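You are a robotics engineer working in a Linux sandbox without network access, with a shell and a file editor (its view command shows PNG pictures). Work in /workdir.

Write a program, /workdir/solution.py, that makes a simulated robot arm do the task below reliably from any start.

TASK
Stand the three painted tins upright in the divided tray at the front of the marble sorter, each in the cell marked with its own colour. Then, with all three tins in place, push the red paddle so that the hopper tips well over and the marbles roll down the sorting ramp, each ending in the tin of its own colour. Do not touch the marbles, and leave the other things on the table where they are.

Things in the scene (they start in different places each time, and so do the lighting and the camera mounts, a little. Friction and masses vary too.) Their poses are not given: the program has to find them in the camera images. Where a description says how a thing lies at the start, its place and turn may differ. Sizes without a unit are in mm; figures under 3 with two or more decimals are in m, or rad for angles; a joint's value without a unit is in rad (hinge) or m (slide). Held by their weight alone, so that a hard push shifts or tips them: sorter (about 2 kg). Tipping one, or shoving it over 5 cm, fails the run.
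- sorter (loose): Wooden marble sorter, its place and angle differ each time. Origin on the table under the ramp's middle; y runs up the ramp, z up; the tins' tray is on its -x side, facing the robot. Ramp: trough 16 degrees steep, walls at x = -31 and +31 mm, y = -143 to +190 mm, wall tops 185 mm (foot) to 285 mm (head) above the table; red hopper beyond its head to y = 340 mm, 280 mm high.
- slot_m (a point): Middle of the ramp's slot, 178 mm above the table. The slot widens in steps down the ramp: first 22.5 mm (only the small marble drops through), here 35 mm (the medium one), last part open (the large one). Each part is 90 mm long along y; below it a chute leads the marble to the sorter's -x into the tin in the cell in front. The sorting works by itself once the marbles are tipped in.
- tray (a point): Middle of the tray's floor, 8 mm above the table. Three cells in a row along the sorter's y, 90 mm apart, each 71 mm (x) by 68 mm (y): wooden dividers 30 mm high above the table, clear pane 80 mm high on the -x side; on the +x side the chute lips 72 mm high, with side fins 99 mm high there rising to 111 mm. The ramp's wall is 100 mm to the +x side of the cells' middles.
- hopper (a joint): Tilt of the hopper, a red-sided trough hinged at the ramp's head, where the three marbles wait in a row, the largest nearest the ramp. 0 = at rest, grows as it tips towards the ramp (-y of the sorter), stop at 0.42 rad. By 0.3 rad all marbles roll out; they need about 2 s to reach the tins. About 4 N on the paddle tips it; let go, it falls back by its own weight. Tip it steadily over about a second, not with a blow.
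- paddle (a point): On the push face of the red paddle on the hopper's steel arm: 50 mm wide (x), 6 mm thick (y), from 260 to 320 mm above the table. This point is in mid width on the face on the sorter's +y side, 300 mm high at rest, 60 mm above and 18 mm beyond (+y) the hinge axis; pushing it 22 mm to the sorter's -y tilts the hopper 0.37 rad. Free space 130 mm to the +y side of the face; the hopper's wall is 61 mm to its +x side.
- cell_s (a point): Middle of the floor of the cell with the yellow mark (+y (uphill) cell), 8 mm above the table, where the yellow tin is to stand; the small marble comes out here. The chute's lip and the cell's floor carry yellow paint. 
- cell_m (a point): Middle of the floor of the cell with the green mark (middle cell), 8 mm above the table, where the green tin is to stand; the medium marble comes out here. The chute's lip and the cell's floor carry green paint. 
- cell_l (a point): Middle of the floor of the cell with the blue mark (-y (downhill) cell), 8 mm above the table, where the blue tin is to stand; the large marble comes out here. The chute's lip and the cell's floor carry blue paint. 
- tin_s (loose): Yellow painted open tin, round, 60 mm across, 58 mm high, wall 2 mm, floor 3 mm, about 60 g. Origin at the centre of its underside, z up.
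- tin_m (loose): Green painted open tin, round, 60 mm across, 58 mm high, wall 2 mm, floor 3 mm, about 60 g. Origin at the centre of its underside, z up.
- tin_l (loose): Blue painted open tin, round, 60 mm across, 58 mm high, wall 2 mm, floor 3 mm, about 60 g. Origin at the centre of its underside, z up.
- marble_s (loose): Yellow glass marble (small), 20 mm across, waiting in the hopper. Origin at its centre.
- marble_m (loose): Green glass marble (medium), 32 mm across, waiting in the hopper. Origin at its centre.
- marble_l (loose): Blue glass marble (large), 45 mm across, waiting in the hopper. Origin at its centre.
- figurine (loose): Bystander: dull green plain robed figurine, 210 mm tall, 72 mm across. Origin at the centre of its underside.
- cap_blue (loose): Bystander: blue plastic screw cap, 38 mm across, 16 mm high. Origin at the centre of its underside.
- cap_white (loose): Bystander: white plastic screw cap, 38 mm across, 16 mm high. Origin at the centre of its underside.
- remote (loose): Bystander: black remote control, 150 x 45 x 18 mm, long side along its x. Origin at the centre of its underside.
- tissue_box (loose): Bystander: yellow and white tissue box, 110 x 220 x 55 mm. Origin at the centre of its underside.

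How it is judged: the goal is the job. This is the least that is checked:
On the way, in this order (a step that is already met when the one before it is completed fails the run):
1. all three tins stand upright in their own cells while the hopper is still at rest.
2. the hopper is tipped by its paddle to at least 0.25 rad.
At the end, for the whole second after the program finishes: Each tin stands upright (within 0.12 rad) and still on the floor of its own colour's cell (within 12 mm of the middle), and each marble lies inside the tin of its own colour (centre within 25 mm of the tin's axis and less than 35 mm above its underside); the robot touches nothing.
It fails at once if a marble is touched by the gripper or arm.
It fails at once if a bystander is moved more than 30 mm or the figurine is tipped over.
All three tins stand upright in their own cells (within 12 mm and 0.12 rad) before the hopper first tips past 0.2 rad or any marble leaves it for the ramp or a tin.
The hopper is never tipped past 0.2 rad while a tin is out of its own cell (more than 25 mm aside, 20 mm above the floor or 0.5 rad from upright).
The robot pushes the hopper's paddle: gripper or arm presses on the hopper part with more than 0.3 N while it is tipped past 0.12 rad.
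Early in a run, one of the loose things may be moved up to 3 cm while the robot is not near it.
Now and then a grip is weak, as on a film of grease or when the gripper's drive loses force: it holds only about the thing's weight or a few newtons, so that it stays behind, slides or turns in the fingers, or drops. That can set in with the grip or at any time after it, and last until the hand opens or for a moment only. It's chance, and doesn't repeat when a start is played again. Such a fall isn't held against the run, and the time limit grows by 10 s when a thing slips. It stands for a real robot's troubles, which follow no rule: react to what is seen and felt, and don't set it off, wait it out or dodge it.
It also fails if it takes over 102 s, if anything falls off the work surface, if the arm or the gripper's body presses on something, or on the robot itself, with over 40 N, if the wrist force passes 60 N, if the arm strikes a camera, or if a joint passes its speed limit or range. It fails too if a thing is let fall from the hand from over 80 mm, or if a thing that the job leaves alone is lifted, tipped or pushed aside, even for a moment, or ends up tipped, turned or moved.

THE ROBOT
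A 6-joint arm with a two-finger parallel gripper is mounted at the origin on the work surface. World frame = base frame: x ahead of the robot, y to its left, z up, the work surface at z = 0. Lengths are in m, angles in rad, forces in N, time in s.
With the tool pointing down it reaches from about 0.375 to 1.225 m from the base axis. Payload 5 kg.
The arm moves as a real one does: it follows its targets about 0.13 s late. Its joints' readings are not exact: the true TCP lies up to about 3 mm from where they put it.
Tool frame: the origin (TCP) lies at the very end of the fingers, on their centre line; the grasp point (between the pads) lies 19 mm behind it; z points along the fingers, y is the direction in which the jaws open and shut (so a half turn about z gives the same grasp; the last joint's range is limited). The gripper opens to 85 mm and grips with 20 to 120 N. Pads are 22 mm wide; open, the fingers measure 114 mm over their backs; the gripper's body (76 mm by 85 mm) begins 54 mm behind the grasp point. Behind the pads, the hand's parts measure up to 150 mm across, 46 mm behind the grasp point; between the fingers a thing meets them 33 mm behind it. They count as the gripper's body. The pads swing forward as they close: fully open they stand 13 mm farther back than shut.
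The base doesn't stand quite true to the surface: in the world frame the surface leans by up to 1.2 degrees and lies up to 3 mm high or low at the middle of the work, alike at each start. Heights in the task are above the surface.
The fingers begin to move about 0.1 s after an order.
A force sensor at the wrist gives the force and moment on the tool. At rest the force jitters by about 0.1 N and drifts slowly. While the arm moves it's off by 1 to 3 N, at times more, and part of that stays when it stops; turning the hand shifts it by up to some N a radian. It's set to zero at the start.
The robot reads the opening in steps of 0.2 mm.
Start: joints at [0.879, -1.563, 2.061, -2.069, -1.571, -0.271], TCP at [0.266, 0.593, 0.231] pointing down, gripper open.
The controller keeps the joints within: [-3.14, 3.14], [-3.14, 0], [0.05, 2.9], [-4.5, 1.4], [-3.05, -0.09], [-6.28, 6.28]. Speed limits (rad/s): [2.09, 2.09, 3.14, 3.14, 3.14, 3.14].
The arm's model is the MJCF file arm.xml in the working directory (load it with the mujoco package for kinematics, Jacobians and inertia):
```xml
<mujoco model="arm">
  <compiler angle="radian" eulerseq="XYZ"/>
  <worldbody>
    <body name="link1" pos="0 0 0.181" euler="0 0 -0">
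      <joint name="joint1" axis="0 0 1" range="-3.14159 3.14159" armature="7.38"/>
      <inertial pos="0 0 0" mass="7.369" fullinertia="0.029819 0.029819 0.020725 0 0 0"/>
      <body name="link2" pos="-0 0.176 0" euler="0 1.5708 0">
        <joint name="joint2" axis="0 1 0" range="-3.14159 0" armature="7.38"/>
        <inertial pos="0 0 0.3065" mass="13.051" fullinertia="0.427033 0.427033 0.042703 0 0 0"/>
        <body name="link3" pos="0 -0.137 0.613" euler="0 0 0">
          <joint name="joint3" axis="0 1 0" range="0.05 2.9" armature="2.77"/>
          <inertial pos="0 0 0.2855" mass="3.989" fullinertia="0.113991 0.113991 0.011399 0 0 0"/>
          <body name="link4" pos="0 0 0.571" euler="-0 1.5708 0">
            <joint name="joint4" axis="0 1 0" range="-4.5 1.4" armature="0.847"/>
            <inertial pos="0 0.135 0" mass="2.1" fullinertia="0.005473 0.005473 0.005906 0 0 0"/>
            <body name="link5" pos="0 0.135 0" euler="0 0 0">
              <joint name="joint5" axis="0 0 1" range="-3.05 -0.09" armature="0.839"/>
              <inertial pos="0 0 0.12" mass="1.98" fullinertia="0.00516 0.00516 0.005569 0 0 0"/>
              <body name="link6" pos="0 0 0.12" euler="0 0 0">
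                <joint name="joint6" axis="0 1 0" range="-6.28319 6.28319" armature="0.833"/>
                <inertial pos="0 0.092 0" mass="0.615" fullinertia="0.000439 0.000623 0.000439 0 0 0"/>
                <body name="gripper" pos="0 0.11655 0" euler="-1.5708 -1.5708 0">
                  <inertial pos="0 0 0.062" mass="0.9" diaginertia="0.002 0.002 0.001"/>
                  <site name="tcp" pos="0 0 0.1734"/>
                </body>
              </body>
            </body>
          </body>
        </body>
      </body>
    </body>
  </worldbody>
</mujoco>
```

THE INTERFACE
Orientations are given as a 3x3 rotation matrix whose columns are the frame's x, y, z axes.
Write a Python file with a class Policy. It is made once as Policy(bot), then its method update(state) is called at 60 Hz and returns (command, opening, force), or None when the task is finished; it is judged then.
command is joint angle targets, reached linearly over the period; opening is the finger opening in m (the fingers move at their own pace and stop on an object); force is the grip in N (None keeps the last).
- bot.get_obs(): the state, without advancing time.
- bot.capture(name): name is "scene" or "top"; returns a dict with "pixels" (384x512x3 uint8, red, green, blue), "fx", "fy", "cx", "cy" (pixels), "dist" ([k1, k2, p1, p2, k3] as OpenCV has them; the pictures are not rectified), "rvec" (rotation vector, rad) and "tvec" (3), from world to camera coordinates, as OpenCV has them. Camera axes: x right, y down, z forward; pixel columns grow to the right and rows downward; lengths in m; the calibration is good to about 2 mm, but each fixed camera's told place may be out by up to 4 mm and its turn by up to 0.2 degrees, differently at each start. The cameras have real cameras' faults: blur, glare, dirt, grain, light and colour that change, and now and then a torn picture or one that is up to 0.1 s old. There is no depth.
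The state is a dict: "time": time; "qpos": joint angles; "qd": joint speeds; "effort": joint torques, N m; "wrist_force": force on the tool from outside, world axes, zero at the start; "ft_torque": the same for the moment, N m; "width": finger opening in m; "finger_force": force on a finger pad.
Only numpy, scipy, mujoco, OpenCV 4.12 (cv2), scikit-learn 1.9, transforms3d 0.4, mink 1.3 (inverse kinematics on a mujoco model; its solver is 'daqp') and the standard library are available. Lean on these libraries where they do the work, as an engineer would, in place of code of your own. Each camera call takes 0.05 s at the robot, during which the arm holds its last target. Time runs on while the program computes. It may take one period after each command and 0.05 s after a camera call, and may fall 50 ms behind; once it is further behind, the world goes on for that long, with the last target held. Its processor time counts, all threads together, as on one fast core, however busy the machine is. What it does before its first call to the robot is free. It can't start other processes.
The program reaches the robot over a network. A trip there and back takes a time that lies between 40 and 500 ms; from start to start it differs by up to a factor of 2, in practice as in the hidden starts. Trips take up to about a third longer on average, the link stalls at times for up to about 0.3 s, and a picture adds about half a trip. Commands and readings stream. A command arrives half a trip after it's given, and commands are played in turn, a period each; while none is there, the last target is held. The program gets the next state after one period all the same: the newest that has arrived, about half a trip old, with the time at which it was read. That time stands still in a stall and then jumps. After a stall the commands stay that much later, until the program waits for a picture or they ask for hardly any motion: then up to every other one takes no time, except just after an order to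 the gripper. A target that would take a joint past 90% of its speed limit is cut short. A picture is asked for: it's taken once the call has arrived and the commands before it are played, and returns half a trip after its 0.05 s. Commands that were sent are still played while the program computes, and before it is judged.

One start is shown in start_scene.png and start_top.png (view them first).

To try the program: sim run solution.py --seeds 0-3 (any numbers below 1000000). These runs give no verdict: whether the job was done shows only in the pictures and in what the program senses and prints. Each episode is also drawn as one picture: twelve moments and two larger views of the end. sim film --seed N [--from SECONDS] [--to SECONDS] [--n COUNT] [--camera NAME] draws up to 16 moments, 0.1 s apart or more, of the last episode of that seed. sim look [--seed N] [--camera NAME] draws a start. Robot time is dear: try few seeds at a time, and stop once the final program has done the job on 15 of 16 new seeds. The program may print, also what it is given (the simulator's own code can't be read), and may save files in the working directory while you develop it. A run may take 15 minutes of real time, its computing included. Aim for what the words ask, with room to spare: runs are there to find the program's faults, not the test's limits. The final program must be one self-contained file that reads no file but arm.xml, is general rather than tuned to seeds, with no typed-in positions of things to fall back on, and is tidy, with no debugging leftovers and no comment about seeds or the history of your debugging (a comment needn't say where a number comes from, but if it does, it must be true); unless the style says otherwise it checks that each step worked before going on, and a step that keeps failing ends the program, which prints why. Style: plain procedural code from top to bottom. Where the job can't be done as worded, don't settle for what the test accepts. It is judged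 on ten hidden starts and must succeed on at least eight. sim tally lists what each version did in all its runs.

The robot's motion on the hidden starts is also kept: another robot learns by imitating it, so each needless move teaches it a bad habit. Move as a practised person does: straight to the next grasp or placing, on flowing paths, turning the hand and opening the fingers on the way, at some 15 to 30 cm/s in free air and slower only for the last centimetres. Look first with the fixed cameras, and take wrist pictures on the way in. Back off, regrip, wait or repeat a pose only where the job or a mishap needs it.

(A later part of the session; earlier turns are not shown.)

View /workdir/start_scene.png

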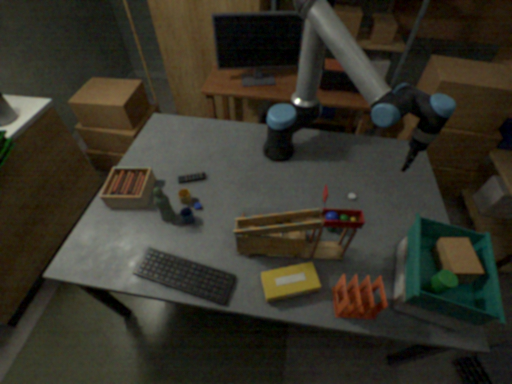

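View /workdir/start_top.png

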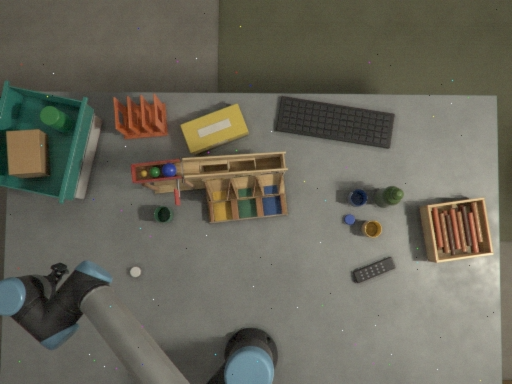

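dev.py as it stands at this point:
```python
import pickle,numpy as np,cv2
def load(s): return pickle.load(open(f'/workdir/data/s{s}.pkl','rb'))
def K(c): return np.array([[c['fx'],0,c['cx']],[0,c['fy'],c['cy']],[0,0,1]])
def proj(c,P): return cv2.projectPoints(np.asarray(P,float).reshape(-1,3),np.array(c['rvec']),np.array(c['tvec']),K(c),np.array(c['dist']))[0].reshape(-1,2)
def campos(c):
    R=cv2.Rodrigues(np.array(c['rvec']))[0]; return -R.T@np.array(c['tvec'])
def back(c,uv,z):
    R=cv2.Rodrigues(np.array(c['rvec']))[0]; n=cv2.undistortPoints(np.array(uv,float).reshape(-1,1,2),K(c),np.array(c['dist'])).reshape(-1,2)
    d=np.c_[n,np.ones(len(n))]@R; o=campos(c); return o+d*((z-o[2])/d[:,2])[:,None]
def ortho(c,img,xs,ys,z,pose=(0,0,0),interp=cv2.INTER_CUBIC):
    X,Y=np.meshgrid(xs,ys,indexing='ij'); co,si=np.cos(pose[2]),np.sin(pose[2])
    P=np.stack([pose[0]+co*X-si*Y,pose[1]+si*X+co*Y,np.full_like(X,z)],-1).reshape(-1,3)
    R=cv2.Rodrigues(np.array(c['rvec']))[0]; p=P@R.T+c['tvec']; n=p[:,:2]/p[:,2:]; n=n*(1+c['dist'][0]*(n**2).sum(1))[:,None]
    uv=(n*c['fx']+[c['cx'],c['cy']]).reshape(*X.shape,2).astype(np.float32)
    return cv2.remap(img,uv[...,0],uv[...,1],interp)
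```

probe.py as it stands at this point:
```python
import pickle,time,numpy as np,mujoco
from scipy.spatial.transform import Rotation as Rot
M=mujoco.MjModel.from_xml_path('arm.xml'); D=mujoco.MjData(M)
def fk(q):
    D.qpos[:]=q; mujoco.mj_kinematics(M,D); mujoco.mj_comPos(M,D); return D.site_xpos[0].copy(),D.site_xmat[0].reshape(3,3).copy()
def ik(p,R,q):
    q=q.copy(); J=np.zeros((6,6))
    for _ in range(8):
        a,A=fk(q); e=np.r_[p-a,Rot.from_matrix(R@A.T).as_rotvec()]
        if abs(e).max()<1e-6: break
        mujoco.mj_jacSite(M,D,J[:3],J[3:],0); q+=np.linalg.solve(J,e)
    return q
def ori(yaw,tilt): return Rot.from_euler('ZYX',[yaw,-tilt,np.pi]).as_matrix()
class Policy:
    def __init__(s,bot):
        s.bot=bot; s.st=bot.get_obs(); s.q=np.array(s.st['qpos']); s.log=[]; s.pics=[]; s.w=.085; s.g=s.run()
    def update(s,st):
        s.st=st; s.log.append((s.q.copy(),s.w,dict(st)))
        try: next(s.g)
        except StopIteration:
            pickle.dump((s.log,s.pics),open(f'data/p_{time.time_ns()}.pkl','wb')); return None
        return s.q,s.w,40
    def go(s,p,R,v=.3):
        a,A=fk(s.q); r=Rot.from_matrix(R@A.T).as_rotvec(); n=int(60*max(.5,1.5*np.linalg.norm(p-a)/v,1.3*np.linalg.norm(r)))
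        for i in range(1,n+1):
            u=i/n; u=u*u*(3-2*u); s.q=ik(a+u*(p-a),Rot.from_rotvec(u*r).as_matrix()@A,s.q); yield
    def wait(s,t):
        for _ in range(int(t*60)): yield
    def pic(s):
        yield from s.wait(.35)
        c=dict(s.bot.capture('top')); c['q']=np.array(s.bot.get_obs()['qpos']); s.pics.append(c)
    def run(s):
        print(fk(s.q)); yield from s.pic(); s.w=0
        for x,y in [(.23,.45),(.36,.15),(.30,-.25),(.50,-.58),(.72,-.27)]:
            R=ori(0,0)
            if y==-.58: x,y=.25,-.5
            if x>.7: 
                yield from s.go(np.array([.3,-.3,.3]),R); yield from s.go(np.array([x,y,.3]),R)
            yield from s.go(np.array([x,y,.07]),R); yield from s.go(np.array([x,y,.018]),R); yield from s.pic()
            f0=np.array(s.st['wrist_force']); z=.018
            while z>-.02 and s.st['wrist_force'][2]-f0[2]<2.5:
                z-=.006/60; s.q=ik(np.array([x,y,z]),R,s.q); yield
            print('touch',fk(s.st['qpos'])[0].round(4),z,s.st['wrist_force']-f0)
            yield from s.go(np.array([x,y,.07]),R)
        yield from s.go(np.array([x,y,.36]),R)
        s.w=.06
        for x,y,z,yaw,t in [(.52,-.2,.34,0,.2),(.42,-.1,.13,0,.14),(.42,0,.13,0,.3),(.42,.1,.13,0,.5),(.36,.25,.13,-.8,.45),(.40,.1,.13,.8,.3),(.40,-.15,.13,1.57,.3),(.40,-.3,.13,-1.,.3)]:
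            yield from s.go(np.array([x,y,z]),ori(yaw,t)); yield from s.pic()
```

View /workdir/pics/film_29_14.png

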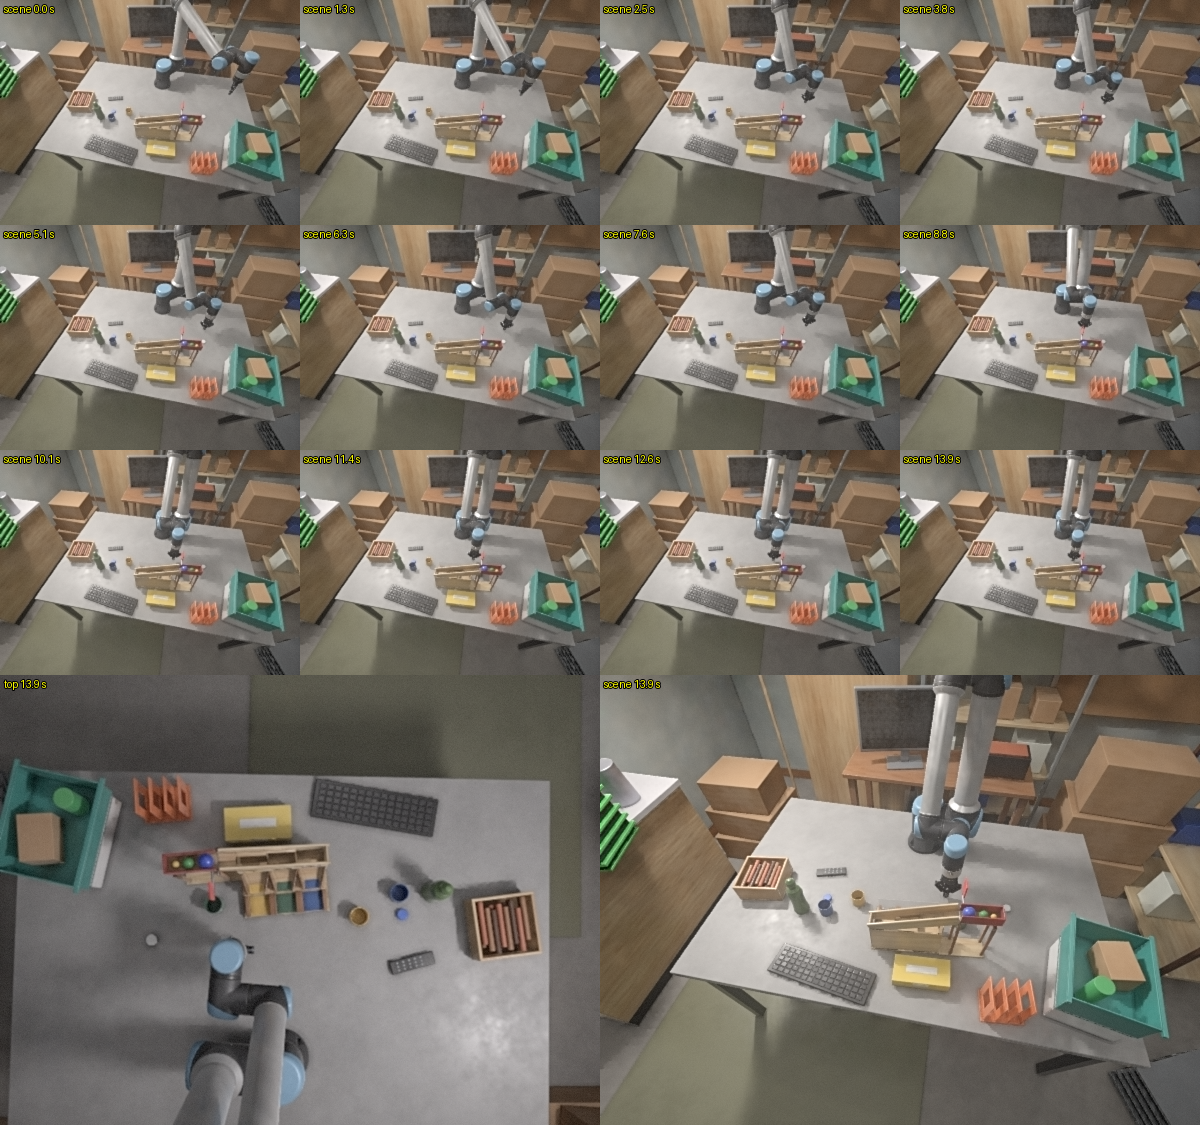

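```bash
cd /workdir; python - <<'E'
s=open('probe.py').read()
s=s.replace("[(.23,.45),(.36,.15),","[").replace(".018",".009").replace("z-=.006/60","z-=.0025/60").replace("<2.5:","<1.8:")
s=s.replace("            yield from s.go(np.array([x,y,.07]),R)\n        yield","            s.q=ik(np.array([x,y,z+.002]),R,s.q); yield\n            yield from s.go(np.array([x,y,.07]),R)\n        yield")
s=s.replace("s.w=0\n","s.w=0; yield from s.go(np.array([.36,.2,.2]),ori(0,0)); yield from s.go(np.array([.39,-.05,.2]),ori(0,0))\n")
s=s.replace("(.42,-.1,.13,0,.14),(.42,0,.13,0,.3),(.42,.1,.13,0,.5),(.36,.25,.13,-.8,.45),(.40,.1,.13,.8,.3),(.40,-.15,.13,1.57,.3)","(.5,-.1,.2,0,.14),(.53,0,.2,0,.3),(.53,.08,.2,0,.5),(.44,.08,.2,0,.1),(.42,.3,.13,-.8,.45),(.42,.1,.2,1.2,.3),(.44,-.15,.2,1.57,.3)")
open('probe.py','w').write(s)
E
sim run probe.py --seeds 7
```

```text
seed 7: ran (38.08 s)
  peaks (forces smoothed over 0.04 s; joint_speed as a share of its limit): {'wrist_N': 28.68, 'joint_speed': 0.63}
  printed:
    (array([0.26554011, 0.59331504, 0.23134149]), array([[ 4.08478260e-01,  9.12768046e-01,  7.29663008e-05],
           [ 9.12768042e-01, -4.08478266e-01,  8.73939543e-05],
           [ 1.09575557e-04,  3.09027771e-05, -9.99999994e-01]]))
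    touch [ 0.3    -0.25    0.0044] 0.003750000000000005 [-0.22274153  0.48215183  2.78958456]
    touch [ 0.25   -0.5     0.0089] 0.00837499999999999 [0.26716745 0.52212925 2.03713971]
    touch [ 0.7199 -0.27    0.009 ] 0.008958333333333332 [0.61743693 1.88967548 2.16280934]
seed 7 drawn, picture: /workdir/pics/film_30_7.png
1 run
```

```bash
cd /workdir; cat > an.py <<'E'
from probe import *
from dev import *
import glob
log,pics=pickle.load(open(sorted(glob.glob('data/p_*'))[-1],'rb'))
last=0
for q,w,st in log:
    p=fk(st['qpos'])[0]
    if p[2]<.0125 and st['time']-last>(.09 if abs(st['wrist_force'][2])<2 else .03): last=st['time']; print(round(st['time'],2),(p*1000).round(2),round(fk(q)[0][2]*1000,2),np.round(st['wrist_force'],1))
T=[]
for c in pics:
    fk(c['q']); P=D.site_xpos[0]-D.site_xmat[0].reshape(3,3)[:,2]*.34
    u=proj(c,P)[0]; im=cv2.copyMakeBorder(c['pixels'][...,::-1].copy(),40,40,40,40,0); a,b=u.round().astype(int)
    p=cv2.resize(im[b:b+80,a:a+80],None,fx=5,fy=5,interpolation=cv2.INTER_CUBIC); cv2.drawMarker(p,tuple(((u-[a,b]+40.5)*5).astype(int)),(0,0,255)); T.append(p)
while len(T)%4: T.append(T[0]*0)
cv2.imwrite('/tmp/a.png',np.vstack([np.hstack(T[i:i+4]) for i in range(0,len(T),4)]))
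cv2.imwrite('/tmp/b.png',np.vstack([np.hstack([c['pixels'][...,::-1] for c in pics[i:i+3]]) for i in (4,7,10)]))
E
python an.py
```

View /tmp/a.png

View /tmp/b.png

```text
5.78 [ 299.88 -249.81   11.36] 9.0 [-0.9 -0.4 -0.6]
5.87 [ 299.9  -249.82    9.45] 9.0 [ 0.  -0.7 -0.1]
6.14 [ 299.99 -250.      9.  ] 8.96 [-0.3 -0.8  0.1]
6.24 [ 300.   -249.99    9.  ] 8.71 [-0.1 -0.8  0.1]
6.33 [ 300.   -250.02    8.98] 8.5 [-0.2 -0.8  0.1]
6.42 [ 300.   -250.01    8.83] 8.25 [-0.1 -0.6  0.1]
6.52 [ 299.99 -249.97    8.6 ] 8.04 [-0.1 -0.9  0.3]
6.61 [ 300.   -250.01    8.42] 7.79 [ 0.1 -0.8  0.8]
6.71 [ 300.   -249.99    8.15] 7.54 [ 0.3 -0.4  0.3]
6.81 [ 300.   -250.01    7.92] 7.29 [-0.1 -1.   0.3]
6.9 [ 300.01 -250.01    7.69] 7.08 [-0.  -0.8  0.2]
6.99 [ 299.99 -250.      7.45] 6.83 [ 0.  -1.1  0.3]
7.09 [ 300.   -250.01    7.21] 6.58 [ 0.1 -0.8 -0. ]
7.2 [ 300.   -250.01    6.93] 6.33 [-0.  -0.8  0.3]
7.3 [ 299.99 -250.01    6.68] 6.08 [ 0.2 -0.8  0.4]
7.4 [ 300.   -249.98    6.41] 5.83 [ 0.1 -0.6  0.2]
7.51 [ 300.01 -250.      6.16] 5.54 [-0.3 -0.8  0.4]
7.61 [ 299.99 -250.      5.91] 5.29 [-0.2 -0.7  0.4]
7.7 [ 300.01 -250.      5.68] 5.04 [ 0.  -0.5  0.5]
7.79 [ 300.01 -250.01    5.46] 4.83 [ 0.2 -0.7  0.4]
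7.88 [ 300.   -249.99    5.22] 4.63 [-0.2 -0.5  0.5]
7.97 [ 300.   -250.      4.99] 4.38 [-0.2 -0.8  0.6]
8.07 [ 300.   -249.99    4.76] 4.13 [ 0.1 -0.7  0.2]
8.16 [ 300.   -250.01    4.53] 3.92 [-0.2 -0.7 -0. ]
8.22 [ 300.01 -250.03    4.38] 3.75 [-0.4 -0.3  2.9]
8.26 [ 300.01 -250.06    4.32] 5.96 [-1.6  1.1  7. ]
8.29 [ 300.02 -250.09    4.28] 7.55 [-2.8  3.2 12.8]
8.32 [ 300.02 -250.12    4.22] 10.51 [-4.7  6.3 19.7]
8.37 [ 300.03 -250.15    4.17] 14.61 [-6.6  9.8 28.2]
8.41 [ 300.01 -250.12    4.28] 22.41 [-3.8  6.6 13.9]
8.51 [ 299.92 -249.88    7.12] 41.08 [-0.3 -0.7 -0.8]
10.72 [ 249.92 -499.73   11.71] 9.0 [-1.3 -0.5 -0.4]
10.82 [ 249.95 -499.78    9.48] 9.0 [-0.5 -0.5 -0.1]
11.11 [ 249.98 -499.99    9.  ] 8.96 [-0.1 -0.7  0.2]
11.21 [ 250.   -499.98    9.  ] 8.71 [ 0.1 -0.1  0.3]
11.32 [ 250.   -499.99    8.96] 8.46 [-0.2 -0.3  1.1]
11.36 [ 250.   -500.01    8.9 ] 10.37 [-0.4  0.6  3. ]
11.62 [ 250.01 -500.1     8.73] 43.16 [-1.9  7.6 18. ]
11.66 [ 250.   -500.1     8.73] 49.01 [-2.1  7.7 18.1]
11.69 [ 250.   -500.1     8.73] 54.54 [-2.4  7.7 17.9]
11.73 [ 250.01 -500.11    8.73] 59.54 [-2.2  7.6 18. ]
11.77 [ 249.99 -500.04    8.88] 63.8 [-0.5  1.9  5. ]
11.87 [ 249.97 -499.84   11.57] 70.0 [-0.9 -0.7 -1.3]
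17.8 [ 719.95 -269.98    9.01] 8.96 [-0.2 -0.8  0. ]
17.9 [ 719.97 -270.      8.98] 15.33 [ 0.2 -0.7 -0.2]
18.0 [ 719.9  -269.94    9.32] 28.95 [ 0.3 -0.7  0. ]
18.09 [ 719.82 -269.9    12.47] 43.43 [ 0.  -0.3 -1.6]
```

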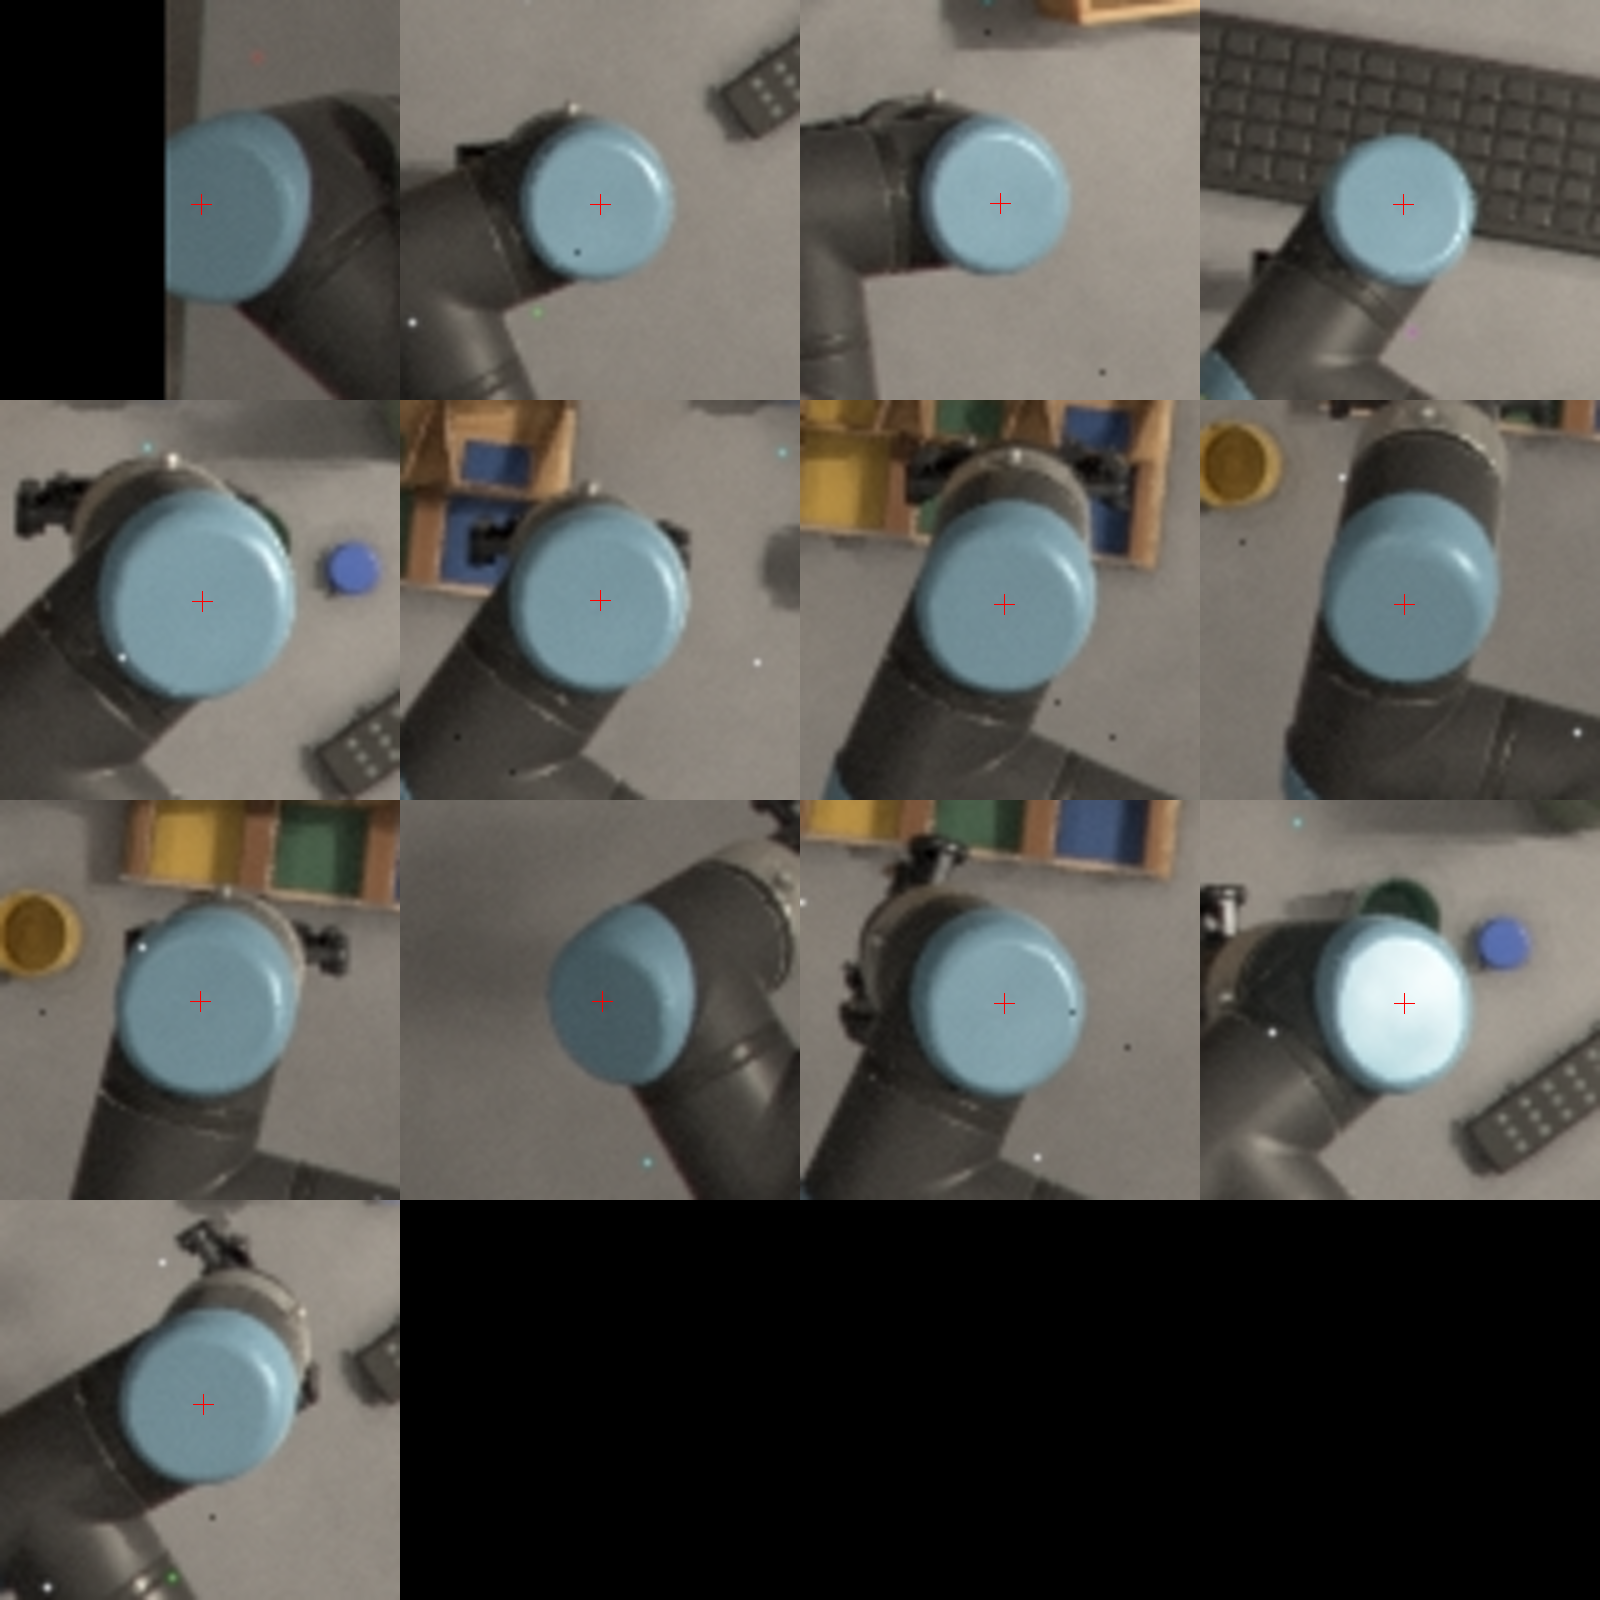

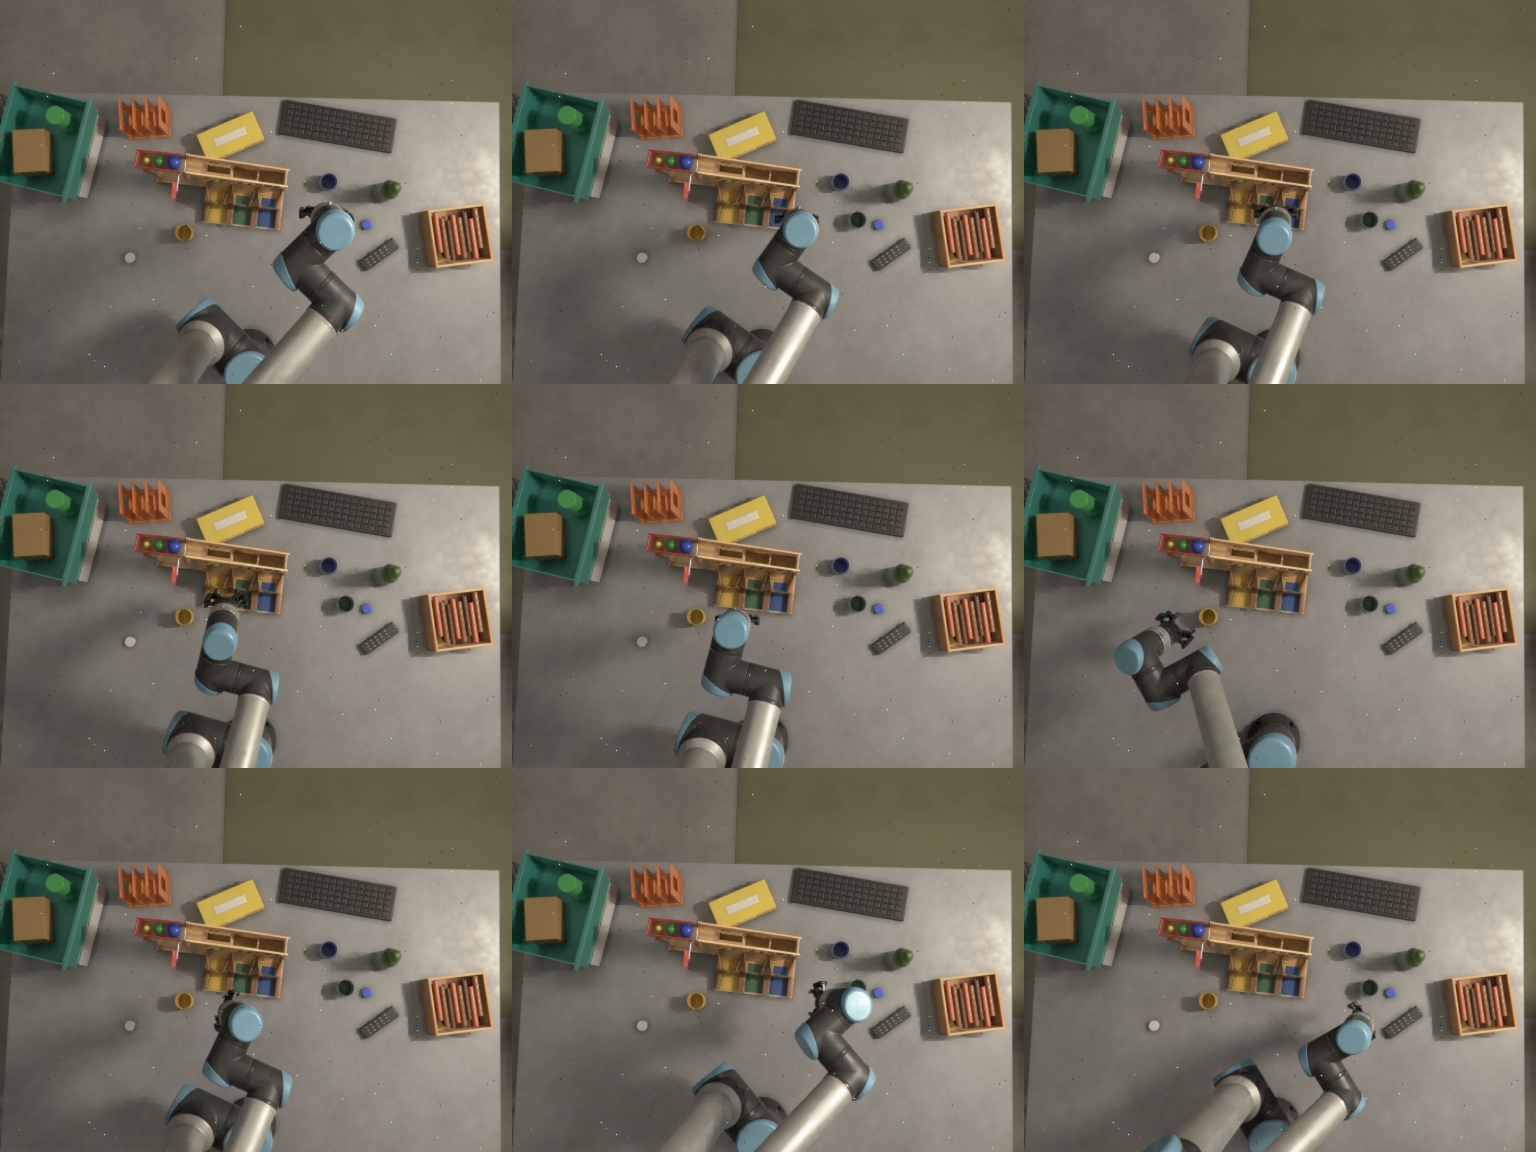

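```bash
cd /workdir; cat > an2.py <<'E'
from probe import *
from dev import *
import glob
from scipy.optimize import least_squares
from scipy.ndimage import map_coordinates
P=np.array([[.23,.45,-4.65],[.36,.15,-2.1],[.3,-.25,4.45],[.25,-.5,8.95]]); A=np.c_[np.ones(4),P[:,:2]]
c=np.linalg.lstsq(A,P[:,2],rcond=None)[0]; print(c,A@c-P[:,2])
log,pics=pickle.load(open(sorted(glob.glob('data/p_*'))[-1],'rb'))
cv2.imwrite('/tmp/a.png',np.hstack([cv2.resize(c['pixels'][130:250,290:410,::-1],None,fx=3,fy=3) for c in pics[:5]]))
print([ (round(st['time'],1),np.round(st['wrist_force'],1)) for q,w,st in log if 12<st['time']<20 and np.linalg.norm(st['wrist_force'])>2.5][::6])
ang=np.linspace(0,2*np.pi,48,endpoint=False); E=[]
for c in pics[1:]:
    p,R=fk(c['q']); u=proj(c,p-R[:,2]*.335)[0]
    im=c['pixels'].astype(float); w=np.median(im[120:330,100:400],(0,1)); im=im/w; f=im[...,2]-im[...,0]
    r=np.arange(8,28,.1); pts=[]
    for a in ang:
        pr=map_coordinates(f,[u[1]+r*np.sin(a),u[0]+r*np.cos(a)],order=1); g=pr[:-10]-pr[10:]; k=g.argmax(); pts.append(u+r[k+5]*np.array([np.cos(a),np.sin(a)]))
    E.append((c,p,R,D.xmat[5].reshape(3,3).copy(),np.array(pts)))
th=np.linspace(0,2*np.pi,90,endpoint=False)
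def res(x,per=False):
    out=[]
    for c,p,R,R5,pts in E:
        ring=lambda h,r,sl=0: p-np.outer(h+sl*np.sin(th),R[:,2])+r*(np.outer(np.cos(th),R5[:,0])+np.outer(np.sin(th),R5[:,2]))
        h=cv2.convexHull(proj(c,np.r_[ring(x[0],x[1]),ring(x[2],x[3],x[6])]+[x[4],x[5],0]).astype(np.float32))
        d=np.array([cv2.pointPolygonTest(h,tuple(map(float,q)),True) for q in pts]); out.append(d)
    return out if per else np.concatenate(out)
r=least_squares(res,[.345,.042,.32,.046,.001,.001,.001],loss='cauchy',f_scale=.3,diff_step=None,x_scale=.001,jac=lambda x:np.array([(res(x+e*1e-4)-res(x-e*1e-4))/2e-4 for e in np.eye(7)]).T)
print((r.x*1000).round(1),np.median(abs(r.fun)))
for d in res(r.x,True):
    k=abs(d)<1; print(k.sum(),np.linalg.lstsq(np.c_[np.cos(ang),np.sin(ang),np.ones(48)][k],d[k],rcond=None)[0].round(2),d[k].std().round(2))
E
python an2.py
```

View /tmp/a.png

```text
[  5.19725131 -14.31791739 -14.55613729] [ 0.00386853 -0.04061955  0.09091041 -0.05415939]
[(12.5, array([-0.5, -1.9, -1.6])), (13.3, array([ 1.9, -1.5, -0.7])), (13.5, array([ 0.2, -1.6, -2.2])), (14.9, array([ 0.2, -0.1,  4. ])), (15.3, array([ 2.1, -2. ,  0.4])), (16.5, array([ 1.3, -1.3,  2. ])), (17.3, array([ 0.8, -1.7,  1.9])), (19.0, array([ 1.5,  0. , -2.1])), (19.2, array([ 2.2, -1.9, -1. ])), (19.4, array([-0.3, -2.4, -0.9]))]
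[332.   43.2 320.8  47.   -0.7  -0.7 -19.2] 0.359284288964106
38 [-0.1   0.42  0.05] 0.39
31 [0.11 0.72 0.05] 0.53
37 [0.24 0.2  0.11] 0.38
45 [ 0.11  0.09 -0.06] 0.34
43 [0.1  0.01 0.09] 0.26
47 [-0.08 -0.24  0.07] 0.31
43 [-0.32 -0.38 -0.03] 0.43
34 [-0.32 -0.43  0.11] 0.4
22 [-0.51 -0.4  -0.32] 0.51
46 [-0.18 -0.27 -0.04] 0.42
36 [ 0.28  0.13 -0.17] 0.4
44 [-0.07  0.37  0.18] 0.41
```

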